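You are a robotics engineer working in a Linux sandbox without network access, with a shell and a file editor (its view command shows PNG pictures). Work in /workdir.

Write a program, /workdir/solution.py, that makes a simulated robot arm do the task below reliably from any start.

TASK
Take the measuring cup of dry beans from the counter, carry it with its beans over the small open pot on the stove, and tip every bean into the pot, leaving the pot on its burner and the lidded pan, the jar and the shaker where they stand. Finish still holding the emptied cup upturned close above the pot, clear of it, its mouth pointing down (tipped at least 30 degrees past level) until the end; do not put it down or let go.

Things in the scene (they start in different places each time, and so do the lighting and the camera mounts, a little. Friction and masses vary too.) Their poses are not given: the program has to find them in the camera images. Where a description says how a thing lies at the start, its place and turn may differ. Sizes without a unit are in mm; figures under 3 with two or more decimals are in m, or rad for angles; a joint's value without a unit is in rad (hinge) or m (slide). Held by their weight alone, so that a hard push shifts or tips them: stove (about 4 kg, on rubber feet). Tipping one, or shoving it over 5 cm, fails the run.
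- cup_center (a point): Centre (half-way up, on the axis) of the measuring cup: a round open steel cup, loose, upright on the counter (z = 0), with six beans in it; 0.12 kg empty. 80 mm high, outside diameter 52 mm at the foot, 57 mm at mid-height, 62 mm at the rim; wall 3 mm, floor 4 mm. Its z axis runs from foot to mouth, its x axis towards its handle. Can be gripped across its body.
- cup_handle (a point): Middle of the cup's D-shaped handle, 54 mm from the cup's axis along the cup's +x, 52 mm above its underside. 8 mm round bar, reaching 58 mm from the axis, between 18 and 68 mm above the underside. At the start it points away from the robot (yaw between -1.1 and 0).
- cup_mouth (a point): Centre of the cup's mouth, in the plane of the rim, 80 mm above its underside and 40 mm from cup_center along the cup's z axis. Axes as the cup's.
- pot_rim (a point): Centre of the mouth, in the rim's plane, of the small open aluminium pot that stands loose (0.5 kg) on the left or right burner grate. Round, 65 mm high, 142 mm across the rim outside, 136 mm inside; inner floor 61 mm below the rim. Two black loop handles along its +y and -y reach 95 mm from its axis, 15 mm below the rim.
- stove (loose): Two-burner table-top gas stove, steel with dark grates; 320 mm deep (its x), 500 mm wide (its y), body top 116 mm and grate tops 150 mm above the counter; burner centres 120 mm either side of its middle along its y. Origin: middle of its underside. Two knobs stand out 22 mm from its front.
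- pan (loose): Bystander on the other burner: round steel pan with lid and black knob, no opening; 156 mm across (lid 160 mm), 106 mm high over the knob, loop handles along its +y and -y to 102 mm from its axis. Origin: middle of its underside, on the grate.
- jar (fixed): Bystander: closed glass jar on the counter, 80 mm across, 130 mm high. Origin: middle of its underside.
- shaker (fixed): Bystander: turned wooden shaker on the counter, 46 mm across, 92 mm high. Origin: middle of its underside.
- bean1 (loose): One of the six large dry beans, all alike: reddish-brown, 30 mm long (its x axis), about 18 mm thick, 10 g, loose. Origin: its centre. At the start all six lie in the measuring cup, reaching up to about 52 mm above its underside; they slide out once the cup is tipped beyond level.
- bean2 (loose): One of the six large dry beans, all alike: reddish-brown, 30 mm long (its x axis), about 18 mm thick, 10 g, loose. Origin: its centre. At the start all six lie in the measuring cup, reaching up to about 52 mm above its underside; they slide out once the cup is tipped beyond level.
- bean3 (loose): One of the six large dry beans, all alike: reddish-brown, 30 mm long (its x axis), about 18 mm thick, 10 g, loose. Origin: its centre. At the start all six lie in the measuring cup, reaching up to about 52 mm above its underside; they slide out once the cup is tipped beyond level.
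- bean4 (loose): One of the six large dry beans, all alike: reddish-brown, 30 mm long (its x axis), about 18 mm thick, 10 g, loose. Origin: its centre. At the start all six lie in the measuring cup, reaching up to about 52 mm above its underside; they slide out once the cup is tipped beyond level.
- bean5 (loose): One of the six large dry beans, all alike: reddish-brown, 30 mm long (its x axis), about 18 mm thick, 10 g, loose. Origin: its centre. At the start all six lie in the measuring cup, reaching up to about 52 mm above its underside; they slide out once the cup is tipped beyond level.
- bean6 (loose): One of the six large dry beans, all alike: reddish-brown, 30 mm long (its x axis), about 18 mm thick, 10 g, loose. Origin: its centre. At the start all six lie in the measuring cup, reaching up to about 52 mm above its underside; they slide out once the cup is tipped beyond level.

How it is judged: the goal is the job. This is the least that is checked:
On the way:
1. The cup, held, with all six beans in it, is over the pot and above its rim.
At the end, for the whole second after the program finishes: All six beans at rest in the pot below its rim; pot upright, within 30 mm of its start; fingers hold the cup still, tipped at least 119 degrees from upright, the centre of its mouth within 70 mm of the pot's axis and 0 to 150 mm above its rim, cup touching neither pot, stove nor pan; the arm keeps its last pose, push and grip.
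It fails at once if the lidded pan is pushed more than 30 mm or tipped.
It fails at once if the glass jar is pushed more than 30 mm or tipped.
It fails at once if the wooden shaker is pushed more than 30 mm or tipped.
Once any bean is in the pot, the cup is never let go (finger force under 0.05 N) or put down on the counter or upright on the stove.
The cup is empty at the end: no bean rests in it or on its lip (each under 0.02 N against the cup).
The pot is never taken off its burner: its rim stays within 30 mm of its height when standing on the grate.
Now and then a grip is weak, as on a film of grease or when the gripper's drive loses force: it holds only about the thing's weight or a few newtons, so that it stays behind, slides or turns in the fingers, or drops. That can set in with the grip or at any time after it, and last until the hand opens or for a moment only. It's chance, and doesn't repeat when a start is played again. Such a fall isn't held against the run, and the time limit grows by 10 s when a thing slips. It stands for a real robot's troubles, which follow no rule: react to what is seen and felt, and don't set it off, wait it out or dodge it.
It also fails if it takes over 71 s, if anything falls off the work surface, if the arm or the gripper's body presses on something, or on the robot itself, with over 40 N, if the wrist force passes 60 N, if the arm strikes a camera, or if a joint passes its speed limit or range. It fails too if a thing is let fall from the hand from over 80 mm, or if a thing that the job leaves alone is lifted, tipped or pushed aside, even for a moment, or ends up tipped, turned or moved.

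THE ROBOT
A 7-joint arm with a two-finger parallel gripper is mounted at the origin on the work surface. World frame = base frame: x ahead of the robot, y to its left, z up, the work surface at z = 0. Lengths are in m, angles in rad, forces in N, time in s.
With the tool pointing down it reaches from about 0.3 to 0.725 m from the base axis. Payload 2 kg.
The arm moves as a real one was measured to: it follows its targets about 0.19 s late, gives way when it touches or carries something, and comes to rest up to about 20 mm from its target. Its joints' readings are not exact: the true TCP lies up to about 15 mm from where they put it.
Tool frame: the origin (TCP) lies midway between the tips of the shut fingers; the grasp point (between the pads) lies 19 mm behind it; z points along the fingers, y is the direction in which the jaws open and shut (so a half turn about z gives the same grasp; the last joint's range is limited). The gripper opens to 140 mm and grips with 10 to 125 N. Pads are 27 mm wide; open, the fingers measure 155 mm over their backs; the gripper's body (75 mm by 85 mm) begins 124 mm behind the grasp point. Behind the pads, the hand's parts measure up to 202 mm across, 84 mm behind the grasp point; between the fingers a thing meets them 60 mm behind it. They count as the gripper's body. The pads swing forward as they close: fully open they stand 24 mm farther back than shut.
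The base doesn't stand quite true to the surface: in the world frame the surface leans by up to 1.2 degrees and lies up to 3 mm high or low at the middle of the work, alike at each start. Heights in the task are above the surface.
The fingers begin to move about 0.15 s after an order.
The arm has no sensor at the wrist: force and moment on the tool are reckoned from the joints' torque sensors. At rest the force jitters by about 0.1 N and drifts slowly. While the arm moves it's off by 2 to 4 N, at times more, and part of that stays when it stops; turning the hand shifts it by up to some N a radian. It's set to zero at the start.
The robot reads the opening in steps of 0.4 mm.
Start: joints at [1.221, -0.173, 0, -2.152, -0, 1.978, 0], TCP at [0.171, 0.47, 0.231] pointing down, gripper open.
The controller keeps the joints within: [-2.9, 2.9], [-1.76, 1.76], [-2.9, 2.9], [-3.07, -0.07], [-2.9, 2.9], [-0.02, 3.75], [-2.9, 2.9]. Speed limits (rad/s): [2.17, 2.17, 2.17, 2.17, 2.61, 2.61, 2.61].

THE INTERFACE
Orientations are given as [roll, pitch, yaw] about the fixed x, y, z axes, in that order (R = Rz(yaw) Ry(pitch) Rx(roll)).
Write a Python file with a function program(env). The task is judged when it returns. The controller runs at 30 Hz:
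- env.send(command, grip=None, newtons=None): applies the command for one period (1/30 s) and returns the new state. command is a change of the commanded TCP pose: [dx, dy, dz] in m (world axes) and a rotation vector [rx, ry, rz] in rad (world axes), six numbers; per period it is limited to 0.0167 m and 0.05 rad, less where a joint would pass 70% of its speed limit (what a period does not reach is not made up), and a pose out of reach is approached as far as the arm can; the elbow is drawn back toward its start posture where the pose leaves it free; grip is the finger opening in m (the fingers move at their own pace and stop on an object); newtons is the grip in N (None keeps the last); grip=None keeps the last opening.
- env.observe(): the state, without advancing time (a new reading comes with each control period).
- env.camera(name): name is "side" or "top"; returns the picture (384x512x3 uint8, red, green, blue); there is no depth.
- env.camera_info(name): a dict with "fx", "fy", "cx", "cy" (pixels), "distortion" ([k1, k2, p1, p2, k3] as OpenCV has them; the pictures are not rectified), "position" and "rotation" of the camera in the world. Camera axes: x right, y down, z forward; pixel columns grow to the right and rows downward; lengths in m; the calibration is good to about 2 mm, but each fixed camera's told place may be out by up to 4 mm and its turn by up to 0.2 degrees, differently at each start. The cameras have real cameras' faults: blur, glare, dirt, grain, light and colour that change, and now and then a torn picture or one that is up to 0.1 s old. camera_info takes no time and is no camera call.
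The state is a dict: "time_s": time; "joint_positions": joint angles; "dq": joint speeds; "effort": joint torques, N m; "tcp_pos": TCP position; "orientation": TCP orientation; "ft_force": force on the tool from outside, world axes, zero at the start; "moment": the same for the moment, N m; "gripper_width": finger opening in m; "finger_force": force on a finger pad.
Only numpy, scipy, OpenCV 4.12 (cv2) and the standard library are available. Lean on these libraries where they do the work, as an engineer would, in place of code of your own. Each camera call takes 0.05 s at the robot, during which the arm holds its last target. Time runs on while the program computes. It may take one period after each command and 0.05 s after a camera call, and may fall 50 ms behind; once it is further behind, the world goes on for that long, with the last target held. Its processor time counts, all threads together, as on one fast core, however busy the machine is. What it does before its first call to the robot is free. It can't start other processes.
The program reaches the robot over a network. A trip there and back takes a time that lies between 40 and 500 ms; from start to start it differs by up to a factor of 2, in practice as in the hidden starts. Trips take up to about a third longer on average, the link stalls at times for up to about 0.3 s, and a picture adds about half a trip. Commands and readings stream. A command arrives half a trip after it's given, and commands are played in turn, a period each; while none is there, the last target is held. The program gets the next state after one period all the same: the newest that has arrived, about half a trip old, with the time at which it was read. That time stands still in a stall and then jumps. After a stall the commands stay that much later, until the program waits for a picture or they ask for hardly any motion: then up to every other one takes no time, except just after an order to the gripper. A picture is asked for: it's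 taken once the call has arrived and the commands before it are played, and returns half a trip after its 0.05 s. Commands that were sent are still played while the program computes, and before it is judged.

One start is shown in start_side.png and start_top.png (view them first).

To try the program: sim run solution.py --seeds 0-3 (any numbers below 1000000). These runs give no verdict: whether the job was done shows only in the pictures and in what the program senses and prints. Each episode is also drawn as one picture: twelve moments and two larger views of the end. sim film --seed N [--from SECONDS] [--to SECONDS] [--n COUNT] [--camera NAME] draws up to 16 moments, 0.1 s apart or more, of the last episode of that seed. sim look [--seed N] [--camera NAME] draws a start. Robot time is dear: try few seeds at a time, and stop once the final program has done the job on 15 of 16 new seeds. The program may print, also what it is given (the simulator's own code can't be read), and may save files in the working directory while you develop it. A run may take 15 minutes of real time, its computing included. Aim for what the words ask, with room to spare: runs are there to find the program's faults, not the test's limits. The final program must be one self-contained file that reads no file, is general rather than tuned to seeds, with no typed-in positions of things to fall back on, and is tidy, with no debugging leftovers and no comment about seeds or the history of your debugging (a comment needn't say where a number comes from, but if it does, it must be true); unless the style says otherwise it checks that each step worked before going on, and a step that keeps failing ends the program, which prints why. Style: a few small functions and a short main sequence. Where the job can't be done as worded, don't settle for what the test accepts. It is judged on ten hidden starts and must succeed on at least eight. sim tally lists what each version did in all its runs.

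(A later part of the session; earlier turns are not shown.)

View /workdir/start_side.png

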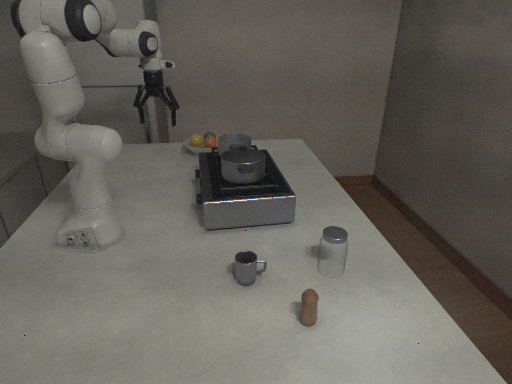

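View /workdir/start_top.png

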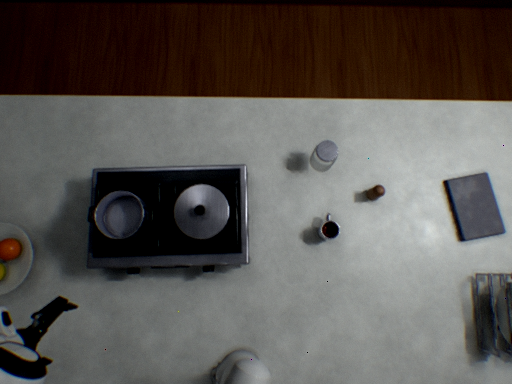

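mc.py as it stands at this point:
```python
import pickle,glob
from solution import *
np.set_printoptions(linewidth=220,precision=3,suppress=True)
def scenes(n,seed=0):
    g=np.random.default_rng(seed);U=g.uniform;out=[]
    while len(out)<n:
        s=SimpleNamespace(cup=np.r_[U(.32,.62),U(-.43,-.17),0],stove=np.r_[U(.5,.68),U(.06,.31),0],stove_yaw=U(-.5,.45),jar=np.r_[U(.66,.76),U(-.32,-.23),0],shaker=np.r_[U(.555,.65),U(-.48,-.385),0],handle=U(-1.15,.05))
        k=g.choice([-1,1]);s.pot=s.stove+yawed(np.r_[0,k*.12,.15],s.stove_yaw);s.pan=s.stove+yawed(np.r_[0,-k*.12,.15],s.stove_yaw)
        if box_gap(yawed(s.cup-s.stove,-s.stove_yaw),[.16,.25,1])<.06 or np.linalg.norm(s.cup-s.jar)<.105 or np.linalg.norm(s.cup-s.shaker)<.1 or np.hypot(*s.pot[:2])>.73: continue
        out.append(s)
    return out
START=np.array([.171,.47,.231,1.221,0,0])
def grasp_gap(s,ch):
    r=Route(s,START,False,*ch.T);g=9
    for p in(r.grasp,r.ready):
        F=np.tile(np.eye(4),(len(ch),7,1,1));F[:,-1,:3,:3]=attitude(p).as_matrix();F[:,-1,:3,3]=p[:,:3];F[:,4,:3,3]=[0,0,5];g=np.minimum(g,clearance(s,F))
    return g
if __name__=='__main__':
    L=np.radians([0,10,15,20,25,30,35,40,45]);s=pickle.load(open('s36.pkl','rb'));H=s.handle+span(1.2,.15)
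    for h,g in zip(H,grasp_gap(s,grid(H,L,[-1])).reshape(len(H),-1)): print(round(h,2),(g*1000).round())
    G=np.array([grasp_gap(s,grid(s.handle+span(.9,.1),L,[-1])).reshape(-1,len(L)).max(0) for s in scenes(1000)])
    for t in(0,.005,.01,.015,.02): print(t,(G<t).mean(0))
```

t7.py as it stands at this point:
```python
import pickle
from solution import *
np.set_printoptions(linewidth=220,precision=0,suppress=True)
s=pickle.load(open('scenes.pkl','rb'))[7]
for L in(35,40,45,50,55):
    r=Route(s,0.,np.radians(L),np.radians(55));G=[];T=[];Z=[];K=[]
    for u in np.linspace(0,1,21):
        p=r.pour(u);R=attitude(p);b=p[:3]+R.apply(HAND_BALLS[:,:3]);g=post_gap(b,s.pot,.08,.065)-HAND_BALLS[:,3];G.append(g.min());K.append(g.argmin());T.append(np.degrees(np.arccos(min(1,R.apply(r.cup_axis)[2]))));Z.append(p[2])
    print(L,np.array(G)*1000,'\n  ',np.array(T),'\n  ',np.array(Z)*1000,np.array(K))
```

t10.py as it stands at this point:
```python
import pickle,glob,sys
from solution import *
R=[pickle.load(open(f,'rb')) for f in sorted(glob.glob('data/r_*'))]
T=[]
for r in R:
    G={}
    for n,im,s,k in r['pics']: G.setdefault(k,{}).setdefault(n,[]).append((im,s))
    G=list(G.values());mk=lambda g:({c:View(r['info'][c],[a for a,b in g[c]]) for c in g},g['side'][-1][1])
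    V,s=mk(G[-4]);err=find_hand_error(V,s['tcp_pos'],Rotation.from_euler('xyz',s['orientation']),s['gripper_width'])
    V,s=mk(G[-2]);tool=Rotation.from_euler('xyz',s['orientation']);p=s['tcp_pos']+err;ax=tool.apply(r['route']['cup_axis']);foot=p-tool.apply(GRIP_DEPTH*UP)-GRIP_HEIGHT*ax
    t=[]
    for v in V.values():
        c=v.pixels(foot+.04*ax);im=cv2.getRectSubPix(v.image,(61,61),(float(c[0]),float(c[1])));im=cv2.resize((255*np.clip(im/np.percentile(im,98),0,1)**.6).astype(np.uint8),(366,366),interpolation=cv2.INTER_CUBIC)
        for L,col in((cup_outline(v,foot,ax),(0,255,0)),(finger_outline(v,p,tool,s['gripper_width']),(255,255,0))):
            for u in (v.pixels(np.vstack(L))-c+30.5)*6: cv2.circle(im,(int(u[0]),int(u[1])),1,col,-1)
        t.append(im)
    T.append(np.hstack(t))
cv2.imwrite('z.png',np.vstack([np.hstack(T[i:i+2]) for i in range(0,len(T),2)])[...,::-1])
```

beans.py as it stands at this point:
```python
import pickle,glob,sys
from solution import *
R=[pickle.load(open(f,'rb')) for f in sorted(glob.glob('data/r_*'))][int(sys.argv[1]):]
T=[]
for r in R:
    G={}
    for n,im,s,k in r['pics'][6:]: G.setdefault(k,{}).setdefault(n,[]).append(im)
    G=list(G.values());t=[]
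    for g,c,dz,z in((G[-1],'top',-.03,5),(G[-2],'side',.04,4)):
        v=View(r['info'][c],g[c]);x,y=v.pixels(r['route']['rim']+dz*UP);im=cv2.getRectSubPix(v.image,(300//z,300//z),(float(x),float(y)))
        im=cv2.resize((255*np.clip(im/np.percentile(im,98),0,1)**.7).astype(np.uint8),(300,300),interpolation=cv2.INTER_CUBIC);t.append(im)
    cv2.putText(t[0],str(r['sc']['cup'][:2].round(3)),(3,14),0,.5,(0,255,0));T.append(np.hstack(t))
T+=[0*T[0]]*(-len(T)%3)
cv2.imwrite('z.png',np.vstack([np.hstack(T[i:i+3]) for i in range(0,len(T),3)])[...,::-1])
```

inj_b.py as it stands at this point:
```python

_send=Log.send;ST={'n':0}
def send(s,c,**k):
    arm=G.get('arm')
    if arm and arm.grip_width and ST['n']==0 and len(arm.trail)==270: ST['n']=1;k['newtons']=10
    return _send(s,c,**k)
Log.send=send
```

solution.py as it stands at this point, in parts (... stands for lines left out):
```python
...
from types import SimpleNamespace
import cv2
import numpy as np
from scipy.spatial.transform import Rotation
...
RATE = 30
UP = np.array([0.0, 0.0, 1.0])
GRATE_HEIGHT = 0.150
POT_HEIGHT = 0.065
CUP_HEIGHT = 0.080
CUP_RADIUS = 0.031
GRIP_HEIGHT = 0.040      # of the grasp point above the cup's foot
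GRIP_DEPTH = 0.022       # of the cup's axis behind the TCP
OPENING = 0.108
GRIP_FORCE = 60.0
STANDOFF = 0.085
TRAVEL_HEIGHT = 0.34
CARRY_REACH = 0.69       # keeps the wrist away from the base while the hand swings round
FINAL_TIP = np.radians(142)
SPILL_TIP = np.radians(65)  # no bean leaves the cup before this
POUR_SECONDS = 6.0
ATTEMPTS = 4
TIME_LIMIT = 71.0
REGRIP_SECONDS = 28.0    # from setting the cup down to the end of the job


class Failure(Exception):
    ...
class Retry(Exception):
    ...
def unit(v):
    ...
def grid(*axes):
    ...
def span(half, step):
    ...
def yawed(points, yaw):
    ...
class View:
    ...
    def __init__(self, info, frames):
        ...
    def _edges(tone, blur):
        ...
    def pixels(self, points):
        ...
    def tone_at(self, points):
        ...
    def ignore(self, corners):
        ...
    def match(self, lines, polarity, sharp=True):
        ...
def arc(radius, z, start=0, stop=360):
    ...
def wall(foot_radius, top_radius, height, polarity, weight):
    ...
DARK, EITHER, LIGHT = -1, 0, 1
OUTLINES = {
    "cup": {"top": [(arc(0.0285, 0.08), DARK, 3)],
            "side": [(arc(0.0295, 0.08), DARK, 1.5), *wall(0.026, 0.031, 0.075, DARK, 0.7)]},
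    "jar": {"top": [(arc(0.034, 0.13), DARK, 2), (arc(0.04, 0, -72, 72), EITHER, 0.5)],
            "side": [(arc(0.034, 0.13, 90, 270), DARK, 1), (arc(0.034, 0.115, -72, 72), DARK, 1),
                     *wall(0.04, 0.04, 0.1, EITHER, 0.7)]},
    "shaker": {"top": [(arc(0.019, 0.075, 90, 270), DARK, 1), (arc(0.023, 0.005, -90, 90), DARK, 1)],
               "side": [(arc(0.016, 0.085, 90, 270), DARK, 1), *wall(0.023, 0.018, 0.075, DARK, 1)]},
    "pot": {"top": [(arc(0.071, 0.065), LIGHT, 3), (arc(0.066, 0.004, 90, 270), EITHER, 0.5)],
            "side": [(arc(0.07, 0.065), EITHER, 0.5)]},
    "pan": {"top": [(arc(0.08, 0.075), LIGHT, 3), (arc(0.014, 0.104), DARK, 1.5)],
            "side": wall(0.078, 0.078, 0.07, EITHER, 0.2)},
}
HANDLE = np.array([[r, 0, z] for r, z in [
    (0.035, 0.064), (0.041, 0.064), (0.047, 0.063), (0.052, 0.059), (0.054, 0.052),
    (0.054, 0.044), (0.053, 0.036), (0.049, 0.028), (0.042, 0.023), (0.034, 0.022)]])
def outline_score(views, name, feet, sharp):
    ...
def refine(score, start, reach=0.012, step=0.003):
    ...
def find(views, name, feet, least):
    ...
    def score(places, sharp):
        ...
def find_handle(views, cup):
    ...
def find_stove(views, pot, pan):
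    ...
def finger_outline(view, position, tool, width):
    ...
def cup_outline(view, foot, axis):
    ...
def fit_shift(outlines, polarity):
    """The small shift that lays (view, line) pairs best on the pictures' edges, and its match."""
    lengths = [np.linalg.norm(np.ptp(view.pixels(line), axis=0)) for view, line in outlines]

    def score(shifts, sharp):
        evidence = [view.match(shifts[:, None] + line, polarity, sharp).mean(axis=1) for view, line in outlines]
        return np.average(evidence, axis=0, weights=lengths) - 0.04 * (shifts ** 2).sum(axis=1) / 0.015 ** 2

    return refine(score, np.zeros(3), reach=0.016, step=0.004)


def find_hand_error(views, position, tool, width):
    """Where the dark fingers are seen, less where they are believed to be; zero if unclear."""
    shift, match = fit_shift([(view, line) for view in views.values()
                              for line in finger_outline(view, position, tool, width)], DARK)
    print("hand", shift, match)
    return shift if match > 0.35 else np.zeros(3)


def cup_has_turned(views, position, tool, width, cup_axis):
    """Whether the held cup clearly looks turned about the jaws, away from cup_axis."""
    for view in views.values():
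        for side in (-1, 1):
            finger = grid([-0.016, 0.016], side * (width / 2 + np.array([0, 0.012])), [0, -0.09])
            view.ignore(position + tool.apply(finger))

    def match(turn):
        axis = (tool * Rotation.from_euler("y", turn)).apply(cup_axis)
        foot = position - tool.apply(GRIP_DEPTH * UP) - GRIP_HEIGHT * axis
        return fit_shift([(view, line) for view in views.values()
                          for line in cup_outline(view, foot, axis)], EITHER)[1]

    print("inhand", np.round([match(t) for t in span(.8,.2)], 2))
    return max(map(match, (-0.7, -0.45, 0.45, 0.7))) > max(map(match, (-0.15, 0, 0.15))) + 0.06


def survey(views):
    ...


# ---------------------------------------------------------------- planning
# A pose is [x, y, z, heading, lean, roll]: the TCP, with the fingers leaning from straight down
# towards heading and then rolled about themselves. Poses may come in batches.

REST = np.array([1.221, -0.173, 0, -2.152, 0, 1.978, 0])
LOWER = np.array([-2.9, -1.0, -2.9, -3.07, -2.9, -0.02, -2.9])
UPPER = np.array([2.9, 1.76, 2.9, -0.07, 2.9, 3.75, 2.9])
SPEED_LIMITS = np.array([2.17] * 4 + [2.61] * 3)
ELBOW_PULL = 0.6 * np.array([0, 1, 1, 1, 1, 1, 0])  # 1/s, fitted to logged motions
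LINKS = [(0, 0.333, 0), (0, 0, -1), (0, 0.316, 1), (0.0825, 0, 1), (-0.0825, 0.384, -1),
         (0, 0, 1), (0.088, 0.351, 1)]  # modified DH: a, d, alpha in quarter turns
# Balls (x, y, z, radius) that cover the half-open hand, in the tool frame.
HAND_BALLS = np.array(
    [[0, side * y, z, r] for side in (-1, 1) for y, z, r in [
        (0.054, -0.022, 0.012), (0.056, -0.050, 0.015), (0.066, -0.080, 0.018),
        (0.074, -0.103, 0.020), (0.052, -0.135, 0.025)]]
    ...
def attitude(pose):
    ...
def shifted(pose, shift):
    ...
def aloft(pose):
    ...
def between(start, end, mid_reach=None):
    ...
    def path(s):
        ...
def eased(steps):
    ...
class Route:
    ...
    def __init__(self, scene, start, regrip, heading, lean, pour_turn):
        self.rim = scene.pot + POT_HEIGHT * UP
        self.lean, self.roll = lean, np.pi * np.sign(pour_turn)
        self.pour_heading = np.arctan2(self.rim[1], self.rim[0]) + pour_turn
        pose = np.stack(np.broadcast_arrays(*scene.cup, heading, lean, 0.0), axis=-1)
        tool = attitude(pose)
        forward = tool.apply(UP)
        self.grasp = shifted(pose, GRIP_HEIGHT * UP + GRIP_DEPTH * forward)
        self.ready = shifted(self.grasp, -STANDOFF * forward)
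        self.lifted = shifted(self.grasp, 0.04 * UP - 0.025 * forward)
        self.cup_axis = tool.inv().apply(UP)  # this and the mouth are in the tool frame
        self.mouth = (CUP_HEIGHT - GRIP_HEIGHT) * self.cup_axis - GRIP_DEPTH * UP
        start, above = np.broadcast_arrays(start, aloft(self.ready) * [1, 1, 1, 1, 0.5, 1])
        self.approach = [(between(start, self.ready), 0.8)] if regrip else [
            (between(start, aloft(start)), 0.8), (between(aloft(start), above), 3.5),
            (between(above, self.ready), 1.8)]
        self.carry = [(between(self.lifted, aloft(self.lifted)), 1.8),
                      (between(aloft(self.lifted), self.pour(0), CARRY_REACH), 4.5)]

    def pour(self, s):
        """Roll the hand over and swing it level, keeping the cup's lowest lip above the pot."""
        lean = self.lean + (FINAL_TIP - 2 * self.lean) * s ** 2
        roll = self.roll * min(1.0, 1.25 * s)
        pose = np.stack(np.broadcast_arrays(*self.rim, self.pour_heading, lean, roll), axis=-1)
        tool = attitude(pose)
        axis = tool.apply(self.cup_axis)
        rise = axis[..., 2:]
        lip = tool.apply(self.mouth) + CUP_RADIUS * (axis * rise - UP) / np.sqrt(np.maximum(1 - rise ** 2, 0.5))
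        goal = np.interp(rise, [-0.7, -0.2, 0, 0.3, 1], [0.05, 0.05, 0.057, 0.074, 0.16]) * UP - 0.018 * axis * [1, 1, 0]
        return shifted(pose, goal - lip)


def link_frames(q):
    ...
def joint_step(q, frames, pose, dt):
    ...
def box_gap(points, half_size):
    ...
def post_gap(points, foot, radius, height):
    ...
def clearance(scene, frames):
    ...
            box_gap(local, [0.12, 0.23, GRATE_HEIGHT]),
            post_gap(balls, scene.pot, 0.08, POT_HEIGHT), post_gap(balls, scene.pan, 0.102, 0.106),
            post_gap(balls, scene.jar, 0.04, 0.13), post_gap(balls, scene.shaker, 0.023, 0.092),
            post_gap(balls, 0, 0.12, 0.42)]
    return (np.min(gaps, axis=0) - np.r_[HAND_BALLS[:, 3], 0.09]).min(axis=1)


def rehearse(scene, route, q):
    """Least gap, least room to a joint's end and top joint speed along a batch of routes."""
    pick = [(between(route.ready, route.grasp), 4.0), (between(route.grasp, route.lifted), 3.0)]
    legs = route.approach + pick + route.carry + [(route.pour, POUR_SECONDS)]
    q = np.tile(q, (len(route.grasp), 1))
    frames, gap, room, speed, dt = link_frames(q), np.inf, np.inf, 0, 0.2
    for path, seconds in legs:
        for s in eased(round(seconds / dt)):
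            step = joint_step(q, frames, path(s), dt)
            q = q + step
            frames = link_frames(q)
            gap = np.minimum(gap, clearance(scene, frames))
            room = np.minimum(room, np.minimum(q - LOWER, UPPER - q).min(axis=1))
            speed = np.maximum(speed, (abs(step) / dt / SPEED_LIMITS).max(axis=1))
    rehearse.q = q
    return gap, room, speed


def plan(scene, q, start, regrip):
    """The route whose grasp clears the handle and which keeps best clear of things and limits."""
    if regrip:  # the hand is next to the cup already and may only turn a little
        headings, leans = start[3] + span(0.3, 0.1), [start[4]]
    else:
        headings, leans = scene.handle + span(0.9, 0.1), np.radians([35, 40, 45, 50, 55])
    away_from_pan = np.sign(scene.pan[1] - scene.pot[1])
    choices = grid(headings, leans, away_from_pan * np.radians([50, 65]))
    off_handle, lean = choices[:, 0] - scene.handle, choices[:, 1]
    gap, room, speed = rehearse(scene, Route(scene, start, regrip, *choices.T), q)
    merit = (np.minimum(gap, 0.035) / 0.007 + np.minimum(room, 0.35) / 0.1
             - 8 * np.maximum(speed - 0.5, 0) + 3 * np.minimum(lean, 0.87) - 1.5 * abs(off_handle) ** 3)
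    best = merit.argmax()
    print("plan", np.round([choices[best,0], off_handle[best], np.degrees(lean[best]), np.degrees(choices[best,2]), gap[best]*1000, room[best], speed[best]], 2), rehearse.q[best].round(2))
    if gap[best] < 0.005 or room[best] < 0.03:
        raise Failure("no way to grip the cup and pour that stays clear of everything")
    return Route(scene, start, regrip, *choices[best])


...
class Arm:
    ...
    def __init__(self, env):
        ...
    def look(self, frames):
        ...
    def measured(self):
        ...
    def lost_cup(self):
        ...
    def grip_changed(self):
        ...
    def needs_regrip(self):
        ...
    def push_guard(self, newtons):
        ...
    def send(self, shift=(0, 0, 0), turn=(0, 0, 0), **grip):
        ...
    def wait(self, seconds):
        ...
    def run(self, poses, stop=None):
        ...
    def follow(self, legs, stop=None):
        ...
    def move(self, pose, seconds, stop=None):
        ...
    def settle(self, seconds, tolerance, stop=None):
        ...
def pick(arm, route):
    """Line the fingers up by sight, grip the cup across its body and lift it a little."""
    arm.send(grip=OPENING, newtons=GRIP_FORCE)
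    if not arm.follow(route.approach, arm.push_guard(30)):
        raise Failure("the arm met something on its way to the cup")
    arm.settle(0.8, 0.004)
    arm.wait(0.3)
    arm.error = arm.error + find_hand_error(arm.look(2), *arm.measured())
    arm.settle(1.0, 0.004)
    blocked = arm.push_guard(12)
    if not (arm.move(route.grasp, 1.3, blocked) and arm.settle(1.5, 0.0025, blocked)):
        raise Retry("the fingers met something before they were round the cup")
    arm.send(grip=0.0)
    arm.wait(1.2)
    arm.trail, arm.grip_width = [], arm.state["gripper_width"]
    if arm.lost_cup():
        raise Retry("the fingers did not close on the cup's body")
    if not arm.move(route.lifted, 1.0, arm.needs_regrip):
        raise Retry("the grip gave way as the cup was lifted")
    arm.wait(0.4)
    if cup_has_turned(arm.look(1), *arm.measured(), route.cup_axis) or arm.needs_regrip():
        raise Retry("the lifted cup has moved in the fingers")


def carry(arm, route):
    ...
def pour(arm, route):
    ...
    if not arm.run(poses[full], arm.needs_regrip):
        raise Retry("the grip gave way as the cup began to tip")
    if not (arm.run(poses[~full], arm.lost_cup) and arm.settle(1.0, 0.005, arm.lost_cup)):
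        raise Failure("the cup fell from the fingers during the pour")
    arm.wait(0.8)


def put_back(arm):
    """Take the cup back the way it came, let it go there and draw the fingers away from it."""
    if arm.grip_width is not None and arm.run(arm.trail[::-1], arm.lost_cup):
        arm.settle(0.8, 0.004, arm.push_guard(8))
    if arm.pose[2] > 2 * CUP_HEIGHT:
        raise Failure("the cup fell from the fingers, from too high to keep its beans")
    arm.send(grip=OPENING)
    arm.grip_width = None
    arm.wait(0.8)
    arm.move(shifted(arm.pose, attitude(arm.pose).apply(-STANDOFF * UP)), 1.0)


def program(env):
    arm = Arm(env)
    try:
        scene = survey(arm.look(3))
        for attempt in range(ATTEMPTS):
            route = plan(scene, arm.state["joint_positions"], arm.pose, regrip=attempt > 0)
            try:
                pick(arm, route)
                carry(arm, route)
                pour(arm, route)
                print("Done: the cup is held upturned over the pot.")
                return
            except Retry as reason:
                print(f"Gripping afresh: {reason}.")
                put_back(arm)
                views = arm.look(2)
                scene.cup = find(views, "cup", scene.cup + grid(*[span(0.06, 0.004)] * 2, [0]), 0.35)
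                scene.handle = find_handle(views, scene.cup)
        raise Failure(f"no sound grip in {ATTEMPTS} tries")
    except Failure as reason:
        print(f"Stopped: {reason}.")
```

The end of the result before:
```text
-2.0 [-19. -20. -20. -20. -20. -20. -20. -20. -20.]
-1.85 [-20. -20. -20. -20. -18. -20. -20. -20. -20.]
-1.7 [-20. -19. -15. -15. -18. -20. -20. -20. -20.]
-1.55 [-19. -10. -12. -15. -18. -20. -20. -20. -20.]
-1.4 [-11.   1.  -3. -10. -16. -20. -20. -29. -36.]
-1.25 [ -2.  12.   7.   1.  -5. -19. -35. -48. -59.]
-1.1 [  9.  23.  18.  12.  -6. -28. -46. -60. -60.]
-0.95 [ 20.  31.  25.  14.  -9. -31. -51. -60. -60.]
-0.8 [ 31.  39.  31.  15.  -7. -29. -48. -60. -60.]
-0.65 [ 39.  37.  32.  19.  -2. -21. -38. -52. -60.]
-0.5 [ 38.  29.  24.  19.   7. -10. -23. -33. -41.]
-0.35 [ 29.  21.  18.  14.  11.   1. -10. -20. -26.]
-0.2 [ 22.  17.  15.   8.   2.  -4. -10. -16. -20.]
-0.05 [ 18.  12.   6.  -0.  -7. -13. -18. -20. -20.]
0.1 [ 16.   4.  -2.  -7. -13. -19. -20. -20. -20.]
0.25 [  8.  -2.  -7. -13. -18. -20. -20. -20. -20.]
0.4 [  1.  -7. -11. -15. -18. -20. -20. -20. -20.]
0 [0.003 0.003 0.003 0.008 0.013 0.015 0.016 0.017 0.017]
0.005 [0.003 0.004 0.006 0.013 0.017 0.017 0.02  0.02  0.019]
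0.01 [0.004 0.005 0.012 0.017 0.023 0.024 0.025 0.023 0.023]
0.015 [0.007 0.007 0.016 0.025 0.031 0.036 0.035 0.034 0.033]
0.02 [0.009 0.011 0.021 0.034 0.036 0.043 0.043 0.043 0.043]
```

```bash
cd /workdir; python3 - <<'E'
s=open('solution.py').read()
def rep(a,b,n=1):
    global s
    assert a in s,a
    s=s.replace(a,b,n)
rep("np.radians([35, 40, 45, 50, 55])","np.radians([12, 20, 28, 35, 40, 45, 50])")
rep('''        return shifted(pose, goal - lip)''','''        headroom = 0.1 * np.maximum(pose[..., 4:5] - np.radians(100), 0)  # for a hand that points upwards
        return shifted(pose, goal - lip + headroom * UP)''')
rep("lean = self.lean + (FINAL_TIP - 2 * self.lean) * s ** 2","lean = self.lean + (np.minimum(FINAL_TIP - self.lean, MOST_LEAN) - self.lean) * s ** 2")
rep("SPILL_TIP =","MOST_LEAN = np.radians(122)\nSPILL_TIP =")
i=s.index("    merit =");j=s.index("    best = merit")
s=s[:i]+'''    merit = (np.interp(gap, [0.004, 0.005, 0.018, 0.035], [-100, -4, 2.5, 5])
             + np.interp(room, [0.03, 0.04, 0.15, 0.35], [-100, -2, 1.5, 3.5])
             + np.interp(speed, [0.5, 0.7, 1.0], [0, -1.6, -10])
             + np.interp(np.degrees(lean), [12, 35, 50], [-2, 1.8, 2.6]) - 2 * abs(off_handle) ** 3)
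'''+s[j:]
rep("    rehearse.q = q\n","    rehearse.q = q\n")
open('solution.py','w').write(s)
E
cat > mc2.py <<'E'
import os;os.environ['OMP_NUM_THREADS']='1';os.environ['OPENBLAS_NUM_THREADS']='1'
from mc import *
import io,contextlib,multiprocessing as mp
def f(s):
    b=io.StringIO()
    with contextlib.redirect_stdout(b):
        try: plan(s,REST,START,False)
        except Failure: pass
    return np.array(b.getvalue().split('[')[1].split(']')[0].split(),float)
print(f(pickle.load(open('s36.pkl','rb'))))
S=scenes(400,1);R=np.array(mp.Pool(4).map(f,S))
print(np.percentile(R,[0,1,5,25,50,75,95,99,100],axis=0));print(np.unique(R[:,2],return_counts=True))
for s,r in zip(S,R):
    if r[4]<17 or r[5]<.12 or r[6]>.72: print(s.cup[:2],round(s.handle,2),s.pot[:2],s.stove[:2],round(s.stove_yaw,2),r)
E
python3 mc2.py
```

```text
[ -1.2   -0.4   12.   -50.    13.92   0.64   0.37]
[[ -1.84   -0.9    12.    -65.     10.4     0.08    0.29 ]
 [ -1.73   -0.9    20.    -65.     14.976   0.11    0.29 ]
 [ -1.63   -0.8    28.    -65.     24.439   0.18    0.32 ]
 [ -1.242  -0.5    35.    -50.     32.09    0.34    0.44 ]
 [ -0.83    0.     40.     50.     35.98    0.365   0.48 ]
 [  0.23    0.5    40.     50.     36.97    0.49    0.53 ]
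 [  0.58    0.9    45.25   65.     37.      0.66    0.59 ]
 [  0.8     0.9    50.     65.     37.02    0.73    0.63 ]
 [  0.93    0.9    50.     65.     37.03    0.8     0.67 ]]
(array([12., 20., 28., 35., 40., 45., 50.]), array([  3,   2,  18, 115, 184,  58,  20]))
[ 0.502 -0.22 ] -1.0 [0.64  0.034] [0.613 0.151] 0.22 [-1.3  -0.3  28.   50.   14.55  0.58  0.42]
[ 0.343 -0.18 ] -0.47 [0.597 0.373] [0.597 0.253] 0.0 [  0.43   0.9   28.   -50.    12.     0.09   0.51]
[ 0.6   -0.269] -0.85 [ 0.562 -0.043] [0.58  0.076] -0.15 [-1.35 -0.5  20.   65.   10.4   0.79  0.39]
[ 0.567 -0.216] -0.7 [0.615 0.031] [0.569 0.142] 0.39 [-1.   -0.3  20.   50.   14.98  0.72  0.34]
[ 0.461 -0.187] -0.75 [ 0.628 -0.032] [0.673 0.079] -0.39 [ 0.15  0.9  35.   50.   18.1   0.11  0.52]
[ 0.504 -0.207] -0.92 [ 0.589 -0.016] [0.629 0.097] -0.34 [-1.62 -0.7  12.   65.   15.46  0.77  0.37]
[ 0.328 -0.172] -0.55 [0.522 0.395] [0.573 0.286] 0.44 [ -1.45  -0.9   50.   -50.    16.85   0.14   0.38]
[ 0.468 -0.253] -0.82 [0.56  0.187] [0.567 0.067] 0.06 [ -1.42  -0.6   12.   -65.    13.11   0.66   0.29]
[ 0.321 -0.208] -0.51 [0.657 0.154] [0.637 0.272] 0.17 [ 0.39  0.9  28.   50.   17.61  0.08  0.3 ]
[ 0.395 -0.228] -0.98 [0.524 0.214] [0.556 0.098] 0.27 [ -0.58   0.4   12.   -65.    15.47   0.29   0.29]
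[ 0.617 -0.261] -0.52 [0.613 0.214] [0.566 0.104] -0.4 [  0.38   0.9   35.   -50.    15.86   0.8    0.47]
[ 0.321 -0.184] -0.32 [0.692 0.192] [0.652 0.079] -0.34 [  0.58   0.9   28.   -50.    24.73   0.09   0.55]
[ 0.341 -0.209] -0.48 [0.691 0.192] [0.654 0.306] 0.31 [ 0.42  0.9  35.   50.   29.72  0.09  0.29]
```

```bash
cd /workdir; cat > t7.py <<'E'
from mc import *
np.set_printoptions(linewidth=220,precision=0,suppress=True)
s=pickle.load(open('s36.pkl','rb'))
for L in(12,20,28,35,40,50):
    r=Route(s,START,False,0.,np.radians(L),np.radians(-50));G=[];T=[];Z=[];K=[]
    for u in np.linspace(0,1,21):
        p=r.pour(u);R=attitude(p);b=p[:3]+R.apply(HAND_BALLS[:,:3]);lo=yawed(b-s.stove,-s.stove_yaw)
        g=np.array([post_gap(b,s.pot,.08,.065),box_gap(lo,[.16,.25,.116]),box_gap(lo,[.12,.23,.15])])-HAND_BALLS[:,3];G.append(g.min());K.append(g.argmin());T.append(np.degrees(np.arccos(min(1,R.apply(r.cup_axis)[2]))));Z.append((p[:3]+R.apply(r.mouth)-r.rim)[2])
    print(L,np.array(G)*1000,np.array(K)[-3:],len(HAND_BALLS),'\n  ',np.array(T),'\n  ',np.array(Z)*1000)
E
python3 t7.py
```

```text
12 [108. 106. 103. 101.  97.  94.  90.  85.  81.  77.  74.  68.  63.  59.  60.  67.  58.  38.  22.  19.  15.] [10 10 10] 15 
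   [  0.   2.   5.   8.  12.  16.  20.  26.  32.  38.  45.  53.  61.  69.  77.  86.  94. 103. 113. 123. 134.] 
   [160. 160. 160. 160. 159. 159. 158. 156. 154. 150. 146. 136. 125. 111. 100.  92.  85.  80.  80.  96. 111.]
20 [108. 104. 101.  97.  93.  88.  84.  79.  75.  69.  62.  55.  49.  52.  57.  66.  55.  39.  27.  24.  16.] [10 10 10] 15 
   [  0.   4.   8.  12.  17.  22.  28.  34.  41.  48.  56.  64.  72.  80.  89.  97. 105. 114. 123. 132. 142.] 
   [160. 160. 160. 159. 158. 157. 155. 153. 149. 142. 132. 120. 105.  97.  89.  84.  80.  78.  81.  94. 105.]
28 [108. 103.  98.  93.  88.  83.  78.  73.  67.  59.  51.  44.  46.  49.  57.  67.  64.  51.  37.  32.  25.] [10 10 10] 15 
   [  0.   5.  11.  16.  22.  28.  35.  42.  49.  56.  64.  72.  80.  88.  96. 104. 111. 118. 126. 134. 142.] 
   [160. 160. 159. 159. 157. 155. 152. 148. 141. 131. 119. 104.  97.  90.  84.  80.  79.  77.  75.  82.  91.]
35 [108. 102.  96.  90.  85.  79.  74.  67.  58.  50.  41.  41.  43.  49.  58.  71.  72.  61.  50.  38.  32.] [10 10 10] 15 
   [  0.   6.  13.  20.  26.  33.  41.  48.  56.  64.  71.  80.  87.  95. 103. 110. 116. 122. 128. 135. 142.] 
   [160. 160. 159. 158. 156. 153. 149. 142. 132. 120. 106.  98.  90.  85.  80.  79.  78.  76.  74.  72.  79.]
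40 [108. 101.  95.  88.  82.  76.  70.  61.  52.  42.  38.  39.  42.  49.  60.  72.  77.  68.  58.  48.  37.] [10 10 10] 15 
   [  0.   7.  15.  22.  29.  37.  45.  52.  60.  69.  77.  85.  93. 100. 108. 114. 120. 125. 130. 136. 142.] 
   [160. 160. 159. 157. 155. 151. 146. 137. 125. 111. 100.  93.  86.  81.  80.  78.  77.  75.  74.  71.  70.]
50 [108. 100.  92.  85.  78.  70.  60.  49.  38.  34.  34.  36.  42.  53.  64.  76.  87.  81.  75.  66.  57.] [10 10 10] 15 
   [  0.   9.  17.  26.  35.  43.  52.  61.  69.  78.  86.  95. 103. 110. 117. 123. 127. 130. 134. 138. 142.] 
   [160. 160. 158. 156. 152. 147. 137. 124. 109.  99.  91.  85.  80.  79.  78.  76.  75.  74.  72.  70.  67.]
```

```bash
cd /workdir; python3 - <<'E'
s=open('solution.py').read()
def rep(a,b,n=1):
    global s
    assert a in s,a
    s=s.replace(a,b,n)
rep("np.radians(100), 0)","np.radians(95), 0)")
i=s.index("def rehearse");j=s.index("def plan(")
s=s[:i]+'''def rehearse(scene, legs, q):
    """Final joints, least gap, least room to a joint's end and top speed along a batch of legs."""
    frames, gap, room, speed, dt = link_frames(q), np.inf, np.inf, 0, 0.2
    for path, seconds in legs:
        for s in eased(round(seconds / dt)):
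            step = joint_step(q, frames, path(s), dt)
            q = q + step
            frames = link_frames(q)
            gap = np.minimum(gap, clearance(scene, frames))
            room = np.minimum(room, np.minimum(q - LOWER, UPPER - q).min(axis=1))
            speed = np.maximum(speed, (abs(step) / dt / SPEED_LIMITS).max(axis=1))
    return q, gap, room, speed


def safety(gap, room, speed):
    """Worth of a rehearsed motion; far below zero if it is out of the question."""
    return (np.interp(gap, [0.004, 0.005, 0.018, 0.035], [-100, -4, 2.5, 5])
            + np.interp(room, [0.03, 0.04, 0.15, 0.35], [-100, -2, 1.5, 3.5])
            + np.interp(speed, [0.5, 0.7, 1.0], [0, -1.6, -10]))


'''+s[j:]
i=s.index("    off_handle, lean = choices");j=s.index("    return Route(scene, start, regrip, *choices[best])")
s=s[:i]+'''    routes = Route(scene, start, regrip, *choices.T)
    q, *fetching = rehearse(scene, routes.approach + [(between(routes.ready, routes.grasp), 4.0),
                                                      (between(routes.grasp, routes.lifted), 3.0)],
                            np.tile(q, (len(choices), 1)))
    q, *pouring = rehearse(scene, routes.carry + [(routes.pour, POUR_SECONDS)], q)
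    merit = (safety(*fetching) + 0.6 * safety(*pouring) - 2 * abs(choices[:, 0] - scene.handle) ** 3
             + np.interp(np.degrees(choices[:, 1]), [12, 35, 50], [-2, 1.8, 2.6]))
    best = merit.argmax()
    print("plan", np.round([choices[best,0], choices[best,0]-scene.handle, *np.degrees(choices[best,1:]), fetching[0][best]*1000, min(fetching[1][best],pouring[1][best]), max(fetching[2][best],pouring[2][best]), pouring[0][best]*1000], 2))
    if merit[best] < -30:
        raise Failure("no way to grip the cup and pour that stays clear of everything")
'''+s[j:]
rep("LOWER = np.array([-2.9, -1.0, -2.9, -3.07, -2.9, -0.02, -2.9])","LOWER = np.array([-2.9, -1.0, -2.9, -3.07, -2.9, -0.02, -2.9])  # joint 2: before the elbow swings over")
open('solution.py','w').write(s)
E
python3 mc2.py; sed -i "s/k\['newtons'\]=10/k['newtons']=10;k['grip']=0./" inj_b.py
mv data/r_* old; cat solution.py exp_tail.py > exp.py; cat exp.py inj_b.py > expb.py; (sim run expb.py --seeds 31; sim run exp.py --seeds 36) ; python3 t10.py >/dev/null; cp z.png z2.png; python3 beans.py 0
```

View /workdir/z2.png

View /workdir/z.png

```text
[ -1.2   -0.4   12.   -50.    13.92   0.64   0.37  22.77]
[[ -1.84   -0.9    12.    -65.     13.11    0.09    0.28   15.47 ]
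 [ -1.74   -0.9    12.    -65.     18.307   0.15    0.29   23.528]
 [ -1.64   -0.8    28.    -50.     30.162   0.24    0.3    32.1  ]
 [ -1.252  -0.5    35.    -50.     43.333   0.347   0.43   36.   ]
 [ -0.855   0.     35.     50.     75.785   0.38    0.47   39.28 ]
 [  0.24    0.5    40.     50.     93.208   0.49    0.51   39.35 ]
 [  0.58    0.805  50.     50.    108.923   0.65    0.59   39.381]
 [  0.8     0.9    50.     65.    126.562   0.75    0.65   39.39 ]
 [  0.93    0.9    50.     65.    143.32    0.8     0.69   39.39 ]]
(array([12., 20., 28., 35., 40., 45., 50.]), array([ 10,   3,  16, 206,  87,  49,  29]))
[ 0.328 -0.172] -0.55 [0.522 0.395] [0.573 0.286] 0.44 [ -1.45  -0.9   50.   -50.    16.85   0.14   0.38  24.22]
[ 0.468 -0.253] -0.82 [0.56  0.187] [0.567 0.067] 0.06 [ -1.42  -0.6   12.   -65.    13.11   0.66   0.29  23.59]
[ 0.617 -0.261] -0.52 [0.613 0.214] [0.566 0.104] -0.4 [  0.38   0.9   40.   -50.    15.87   0.75   0.56  27.24]
[ 0.321 -0.184] -0.32 [0.692 0.192] [0.652 0.079] -0.34 [  0.58   0.9   28.   -50.    31.9    0.09   0.55  32.17]
seed 31: ran (35.63 s, 0.8 s of it while the program computed)
  peaks (forces smoothed over 0.04 s; joint_speed as a share of its limit): {'wrist_N': 3.76, 'joint_speed': 0.47}
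  printed:
    plan [ -1.3   -0.7   50.   -50.    48.63   0.38   0.5   33.83]
    cup [ 0.499 -0.319  0.002] pot [0.576 0.289 0.154] h -0.6
    hand [-0.004  0.015 -0.016] 0.3147933637883928
    inhand [0.1  0.13 0.21 0.24 0.24 0.26 0.23 0.24 0.26]
    Done: the cup is held upturned over the pot.
    t 31.1083 miss [0.002 0.002 0.001] tip 142.94814846878808
    [(13.1, 56.8, 25), (13.1, 55.1, 60), (27.2, 55.1, 55)]
seed 31 drawn, picture: /workdir/pics/film_47_31.png
1 run
seed 36: ran (22.62 s, 0.86 s of it while the program computed)
  peaks (forces smoothed over 0.04 s; joint_speed as a share of its limit): {'wrist_N': 7.82, 'joint_speed': 0.24}
  printed:
    plan [ -1.2   -0.4   12.   -50.    13.92   0.64   0.37  22.77]
    cup [ 0.598 -0.24   0.005] pot [0.551 0.178 0.156] h -0.8
    hand [-0.005 -0.011  0.009] 0.3875007407453325
    inhand [0.13 0.11 0.12 0.12 0.13 0.11 0.11 0.16 0.12]
    Gripping afresh: the lifted cup has moved in the fingers.
    Stopped: cannot see the cup standing upright (match 0.35).
    t 21.2167 miss [ 0.01  -0.007 -0.011] tip 1.4045399964308374
    [(13.8, 62.8, 0), (13.8, 56.8, 20), (13.9, 55.8, 55), (15.7, 49.8, 60), (17.6, 49.8, 65), (17.7, 49.8, 60), (19.0, 57.5, 0), (19.0, 63.5, 0)]
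seed 36 drawn, picture: /workdir/pics/film_48_36.png
1 run
```

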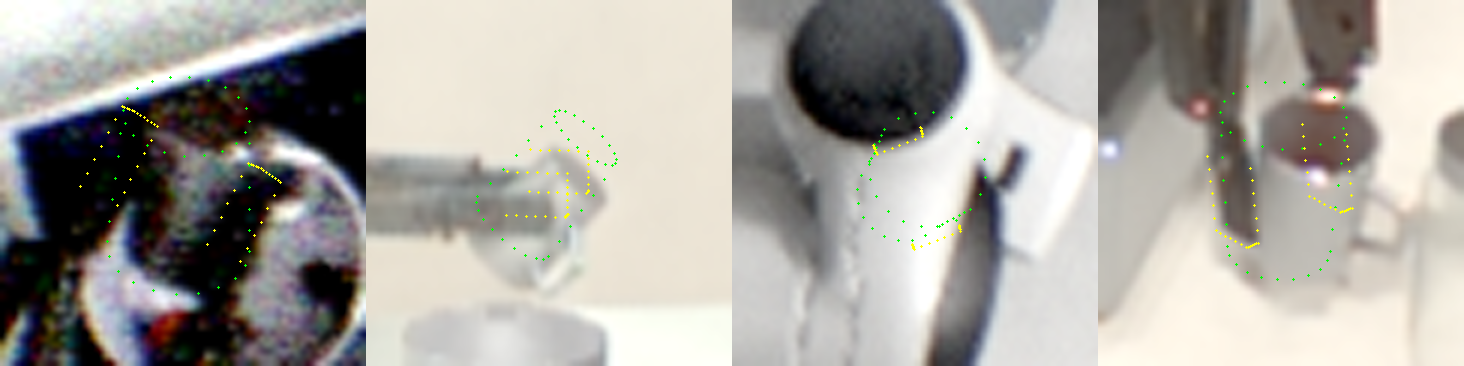

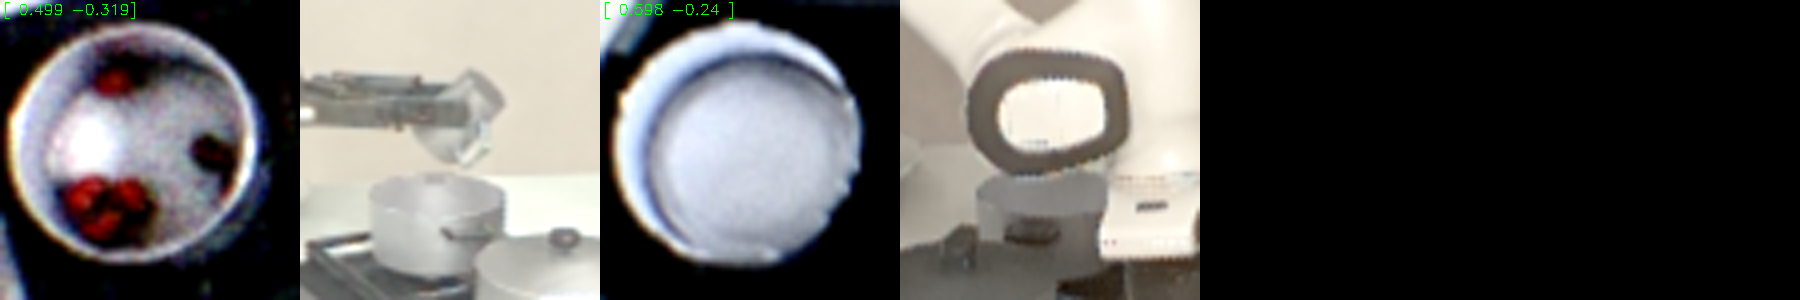

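```bash
cd /workdir; python3 - <<'E'
s=open('solution.py').read()
def rep(a,b,n=1):
    global s
    assert a in s,a
    s=s.replace(a,b,n)
def cut(a,b,new):
    global s
    i=s.index(a);j=s.index(b,i) if b else len(s);s=s[:i]+new+s[j:]
cut("        start, above = np.broadcast","        self.carry =",'''        # A steep hand hides its fingers from above, so it is first looked at leaning more, higher up.
        extra = np.maximum(LOOKOUT_LEAN - pose[..., 4:5], 0)
        leaning = self.grasp + extra * [0, 0, 0.3, 0, 1, 0]
        self.lookout = shifted(leaning, -STANDOFF * attitude(leaning).apply(UP))
        start, above = np.broadcast_arrays(start, aloft(self.lookout) * [1, 1, 1, 1, 0.5, 1])
        self.approach = [(between(start, self.lookout), 0.8)] if regrip else [
            (between(start, aloft(start)), 0.8), (between(aloft(start), above), 3.5),
            (between(above, self.lookout), 1.8)]
        self.line_up_seconds = 2 * np.sqrt(extra.max())
''')
rep("SPILL_TIP =","LOOKOUT_LEAN = np.radians(40)\nSPILL_TIP =")
rep("def plan(scene, q, start, regrip):","def plan(scene, q, start, earlier):")
rep('''    if regrip:  # the hand is next to the cup already and may only turn a little
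        headings, leans = start[3] + span(0.3, 0.1), [start[4]]''','''    regrip = earlier is not None
    if regrip:  # the hand is next to the cup already and may only turn a little
        headings, leans = start[3] + span(0.3, 0.1), [earlier.lean]''')
cut("    q, *fetching =","    q, *pouring",'''    picking = [(between(routes.lookout, routes.ready), 2.0), (between(routes.ready, routes.grasp), 3.0),
               (between(routes.grasp, routes.lifted), 3.0)]
    q, *fetching = rehearse(scene, routes.approach + picking, np.tile(q, (len(choices), 1)))
''')
rep("[12, 35, 50], [-2, 1.8, 2.6]","[12, 35, 40, 50], [-2, 1.4, 2.3, 2.7]")
rep('''    arm.settle(1.0, 0.004)
    blocked''','''    arm.move(route.ready, route.line_up_seconds)
    arm.settle(1.0, 0.004)
    blocked''')
rep("def put_back(arm):","def put_back(arm, route):");rep("put_back(arm)","put_back(arm, route)")
rep('''-STANDOFF * UP)), 1.0)
''','''-STANDOFF * UP)), 1.0)
    arm.move(route.lookout, 0.5 + route.line_up_seconds)
''')
rep('''        scene = survey(arm.look(3))
        for attempt in range(ATTEMPTS):
            route = plan(scene, arm.state["joint_positions"], arm.pose, regrip=attempt > 0)''','''        scene, route = survey(arm.look(3)), None
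        for _ in range(ATTEMPTS):
            route = plan(scene, arm.state["joint_positions"], arm.pose, route)''')
rep("> max(map(match, (-0.15, 0, 0.15))) + 0.06","> max(0.2, *map(match, (-0.15, 0, 0.15))) + 0.06")
rep("reach=0.016, step=0.004","reach=0.02, step=0.004");rep("- 0.04 * (shifts","- 0.03 * (shifts");rep("match > 0.35","match > 0.28")
open('solution.py','w').write(s)
E
sed -i 's/plan(s,REST,START,False)/plan(s,REST,START,None)/' mc2.py; python3 mc2.py
cat > t12.py <<'E'
import pickle,glob
from solution import *
np.set_printoptions(linewidth=220,precision=3,suppress=True)
for f in sorted(glob.glob('old/r_*'))[6:]+sorted(glob.glob('data/r_*')):
    r=pickle.load(open(f,'rb'));G={}
    for n,im,s,k in r['pics']: G.setdefault(k,{}).setdefault(n,[]).append((im,s))
    g=list(G.values())[1];V={c:View(r['info'][c],[a for a,b in g[c]]) for c in g};s=g['side'][-1][1];t=Rotation.from_euler('xyz',s['orientation'])
    o=[fit_shift([(v,l) for v in vs for l in finger_outline(v,s['tcp_pos'],t,s['gripper_width'])],DARK) for vs in(V.values(),[V['top']],[V['side']])]
    print(r['sc']['cup'],round(np.degrees(r['route']['lean'])),round(r['route']['grasp'][3],1),*[f'{(a*1000).round()} {b:.2f}' for a,b in o])
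E
python3 t12.py
```

```text
[ -1.2   -0.4   12.   -50.    14.37   0.64   0.37  22.78]
[[ -1.88   -0.9    12.    -65.      6.53    0.      0.28   15.47 ]
 [ -1.74   -0.9    12.    -65.     16.84    0.09    0.3    23.277]
 [ -1.64   -0.9    28.    -50.     28.171   0.21    0.32   32.099]
 [ -1.282  -0.5    40.    -50.     41.64    0.34    0.44   37.358]
 [ -0.905   0.     40.     50.     75.87    0.37    0.5    38.3  ]
 [  0.263   0.6    40.     50.     92.88    0.49    0.56   38.44 ]
 [  0.59    0.9    45.25   50.    108.309   0.66    0.67   39.341]
 [  0.82    0.9    50.     65.    132.381   0.75    0.7    39.38 ]
 [  0.93    0.9    50.     65.    143.32    0.8     0.73   39.39 ]]
(array([12., 20., 28., 35., 40., 45., 50.]), array([ 10,   3,  15,  34, 268,  50,  20]))
[ 0.352 -0.218] -0.5 [0.497 0.196] [0.547 0.087] 0.43 [  0.4    0.9   40.   -50.    37.08   0.09   0.65  38.37]
[ 0.343 -0.229] -0.41 [0.56  0.276] [0.531 0.16 ] -0.24 [  0.49   0.9   40.   -50.    65.02   0.12   0.73  38.79]
[ 0.334 -0.184] -0.31 [0.585 0.194] [0.587 0.074] 0.02 [  0.59   0.9   35.   -50.    49.08   0.04   0.63  39.36]
[ 0.328 -0.172] -0.55 [0.522 0.395] [0.573 0.286] 0.44 [ -1.45  -0.9   50.   -50.    16.85   0.14   0.38  24.4 ]
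[ 0.468 -0.253] -0.82 [0.56  0.187] [0.567 0.067] 0.06 [ -1.72  -0.9   12.   -65.     9.78   0.66   0.3   23.59]
[ 0.321 -0.208] -0.51 [0.657 0.154] [0.637 0.272] 0.17 [-1.41 -0.9  12.   65.   14.08  0.08  0.33 15.95]
[ 0.617 -0.261] -0.52 [0.613 0.214] [0.566 0.104] -0.4 [  0.38   0.9   40.   -50.    15.86   0.75   0.56  27.23]
[ 0.321 -0.184] -0.32 [0.692 0.192] [0.652 0.079] -0.34 [  0.58   0.9   35.   -50.    41.75   0.     0.73  39.39]
[ 0.341 -0.209] -0.48 [0.691 0.192] [0.654 0.306] 0.31 [ 0.42  0.9  40.   50.   30.21  0.05  0.29 38.25]
[ 0.395 -0.185] -0.57 [ 0.63  -0.057] [0.617 0.062] 0.1 [-1.17 -0.6  28.   50.    6.53  0.11  0.41 26.73]
[ 0.488 -0.333 -0.002] 40 -1.2 [-2.  2. -7.] 0.72 [-4.  6.  0.] 0.66 [-2. -4. -3.] 0.80
[ 0.565 -0.186  0.004] 40 0.4 [-5.  2.  0.] 0.47 [-4.  1. -8.] 0.77 [-5.  3.  0.] 0.23
[ 0.436 -0.338  0.002] 40 0.0 [-4.  2. -1.] 0.82 [-4.  3.  1.] 0.78 [-4.  0.  0.] 0.85
[ 0.54  -0.181  0.   ] 40 -0.9 [ -2.  10. -10.] 0.56 [1. 8. 4.] 0.52 [-6. -5. -1.] 0.82
[ 0.548 -0.314  0.001] 45 0.3 [-4.  5. -3.] 0.66 [-2.  5. -4.] 0.82 [-9.  1. -2.] 0.60
[ 0.4   -0.374  0.001] 40 0.1 [-1.  4.  0.] 0.76 [-5.  4.  0.] 0.76 [1. 1. 2.] 0.82
[ 0.427 -0.411 -0.004] 40 -1.3 [-3.  7. -8.] 0.63 [-5. 10. -5.] 0.52 [-2. -2. -1.] 0.78
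[ 0.466 -0.227  0.001] 40 0.4 [-5.  2. -2.] 0.57 [-2.  4.  1.] 0.80 [-6.  0.  0.] 0.44
[ 0.462 -0.307 -0.001] 40 0.2 [-2.  3. -7.] 0.76 [ 2.  6. -3.] 0.78 [-3. -4. -1.] 0.77
[ 0.366 -0.39  -0.001] 40 0.1 [ 1. -2. -2.] 0.83 [-2. -2. -1.] 0.83 [ 2. -4. -1.] 0.86
[ 0.449 -0.248  0.002] 40 0.4 [-5.  0.  0.] 0.57 [-1.  2.  0.] 0.70 [-5. -1.  0.] 0.50
[ 0.417 -0.253  0.001] 45 -1.5 [ -7.   2. -11.] 0.63 [-5.  3. -2.] 0.76 [-9. -3. -8.] 0.61
[ 0.431 -0.289  0.003] 40 0.2 [-1.  5.  1.] 0.73 [-4.  4. -2.] 0.81 [0. 3. 2.] 0.71
[ 0.5   -0.221 -0.008] 45 -1.2 [ -5.   6. -15.] 0.66 [-8. 11. -4.] 0.73 [-5. -5. -6.] 0.77
[ 0.497 -0.327  0.   ] 40 -1.2 [-5.  4. -5.] 0.63 [-8.  9. -5.] 0.56 [-3. -3.  0.] 0.80
[ 0.609 -0.252  0.001] 35 0.2 [-6. -3. -2.] 0.57 [ 3. -1. -4.] 0.70 [-8.  0. -2.] 0.64
[ 0.436 -0.392  0.002] 40 -0.3 [-1.  3. -3.] 0.85 [-3.  2. -4.] 0.82 [ 0. -1.  0.] 0.89
[ 0.499 -0.319  0.002] 50 -1.3 [ -4.  14. -16.] 0.35 [-1.  8.  0.] 0.68 [-9.  4. -5.] 0.76
[ 0.446 -0.424 -0.002] 40 0.1 [-2.  1. -5.] 0.79 [-1.  3. -3.] 0.79 [-2. -4. -1.] 0.80
[ 0.459 -0.336  0.   ] 40 0.2 [ 0.  8. -4.] 0.79 [-3.  7. -4.] 0.78 [0. 0. 2.] 0.81
[ 0.371 -0.276 -0.003] 40 -1.6 [-3.  4. -9.] 0.64 [-4.  6. -2.] 0.73 [-4. -9.  0.] 0.66
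[ 0.36  -0.249  0.003] 45 0.5 [2. 0. 2.] 0.65 [-2. -2.  1.] 0.82 [2. 1. 1.] 0.52
[ 0.4   -0.35   0.002] 45 -1.4 [-3.  4. -5.] 0.60 [-2.  5. -1.] 0.52 [-5.  1. -3.] 0.79
[ 0.499 -0.319  0.002] 50 -1.3 [ -4.  15. -16.] 0.34 [-1.  8.  1.] 0.70 [-9.  2. -3.] 0.76
[ 0.598 -0.24   0.005] 12 -1.2 [ -6. -17.  13.] 0.41 [-22. -17.   1.] -0.17 [-1.  5. -1.] 0.80
```

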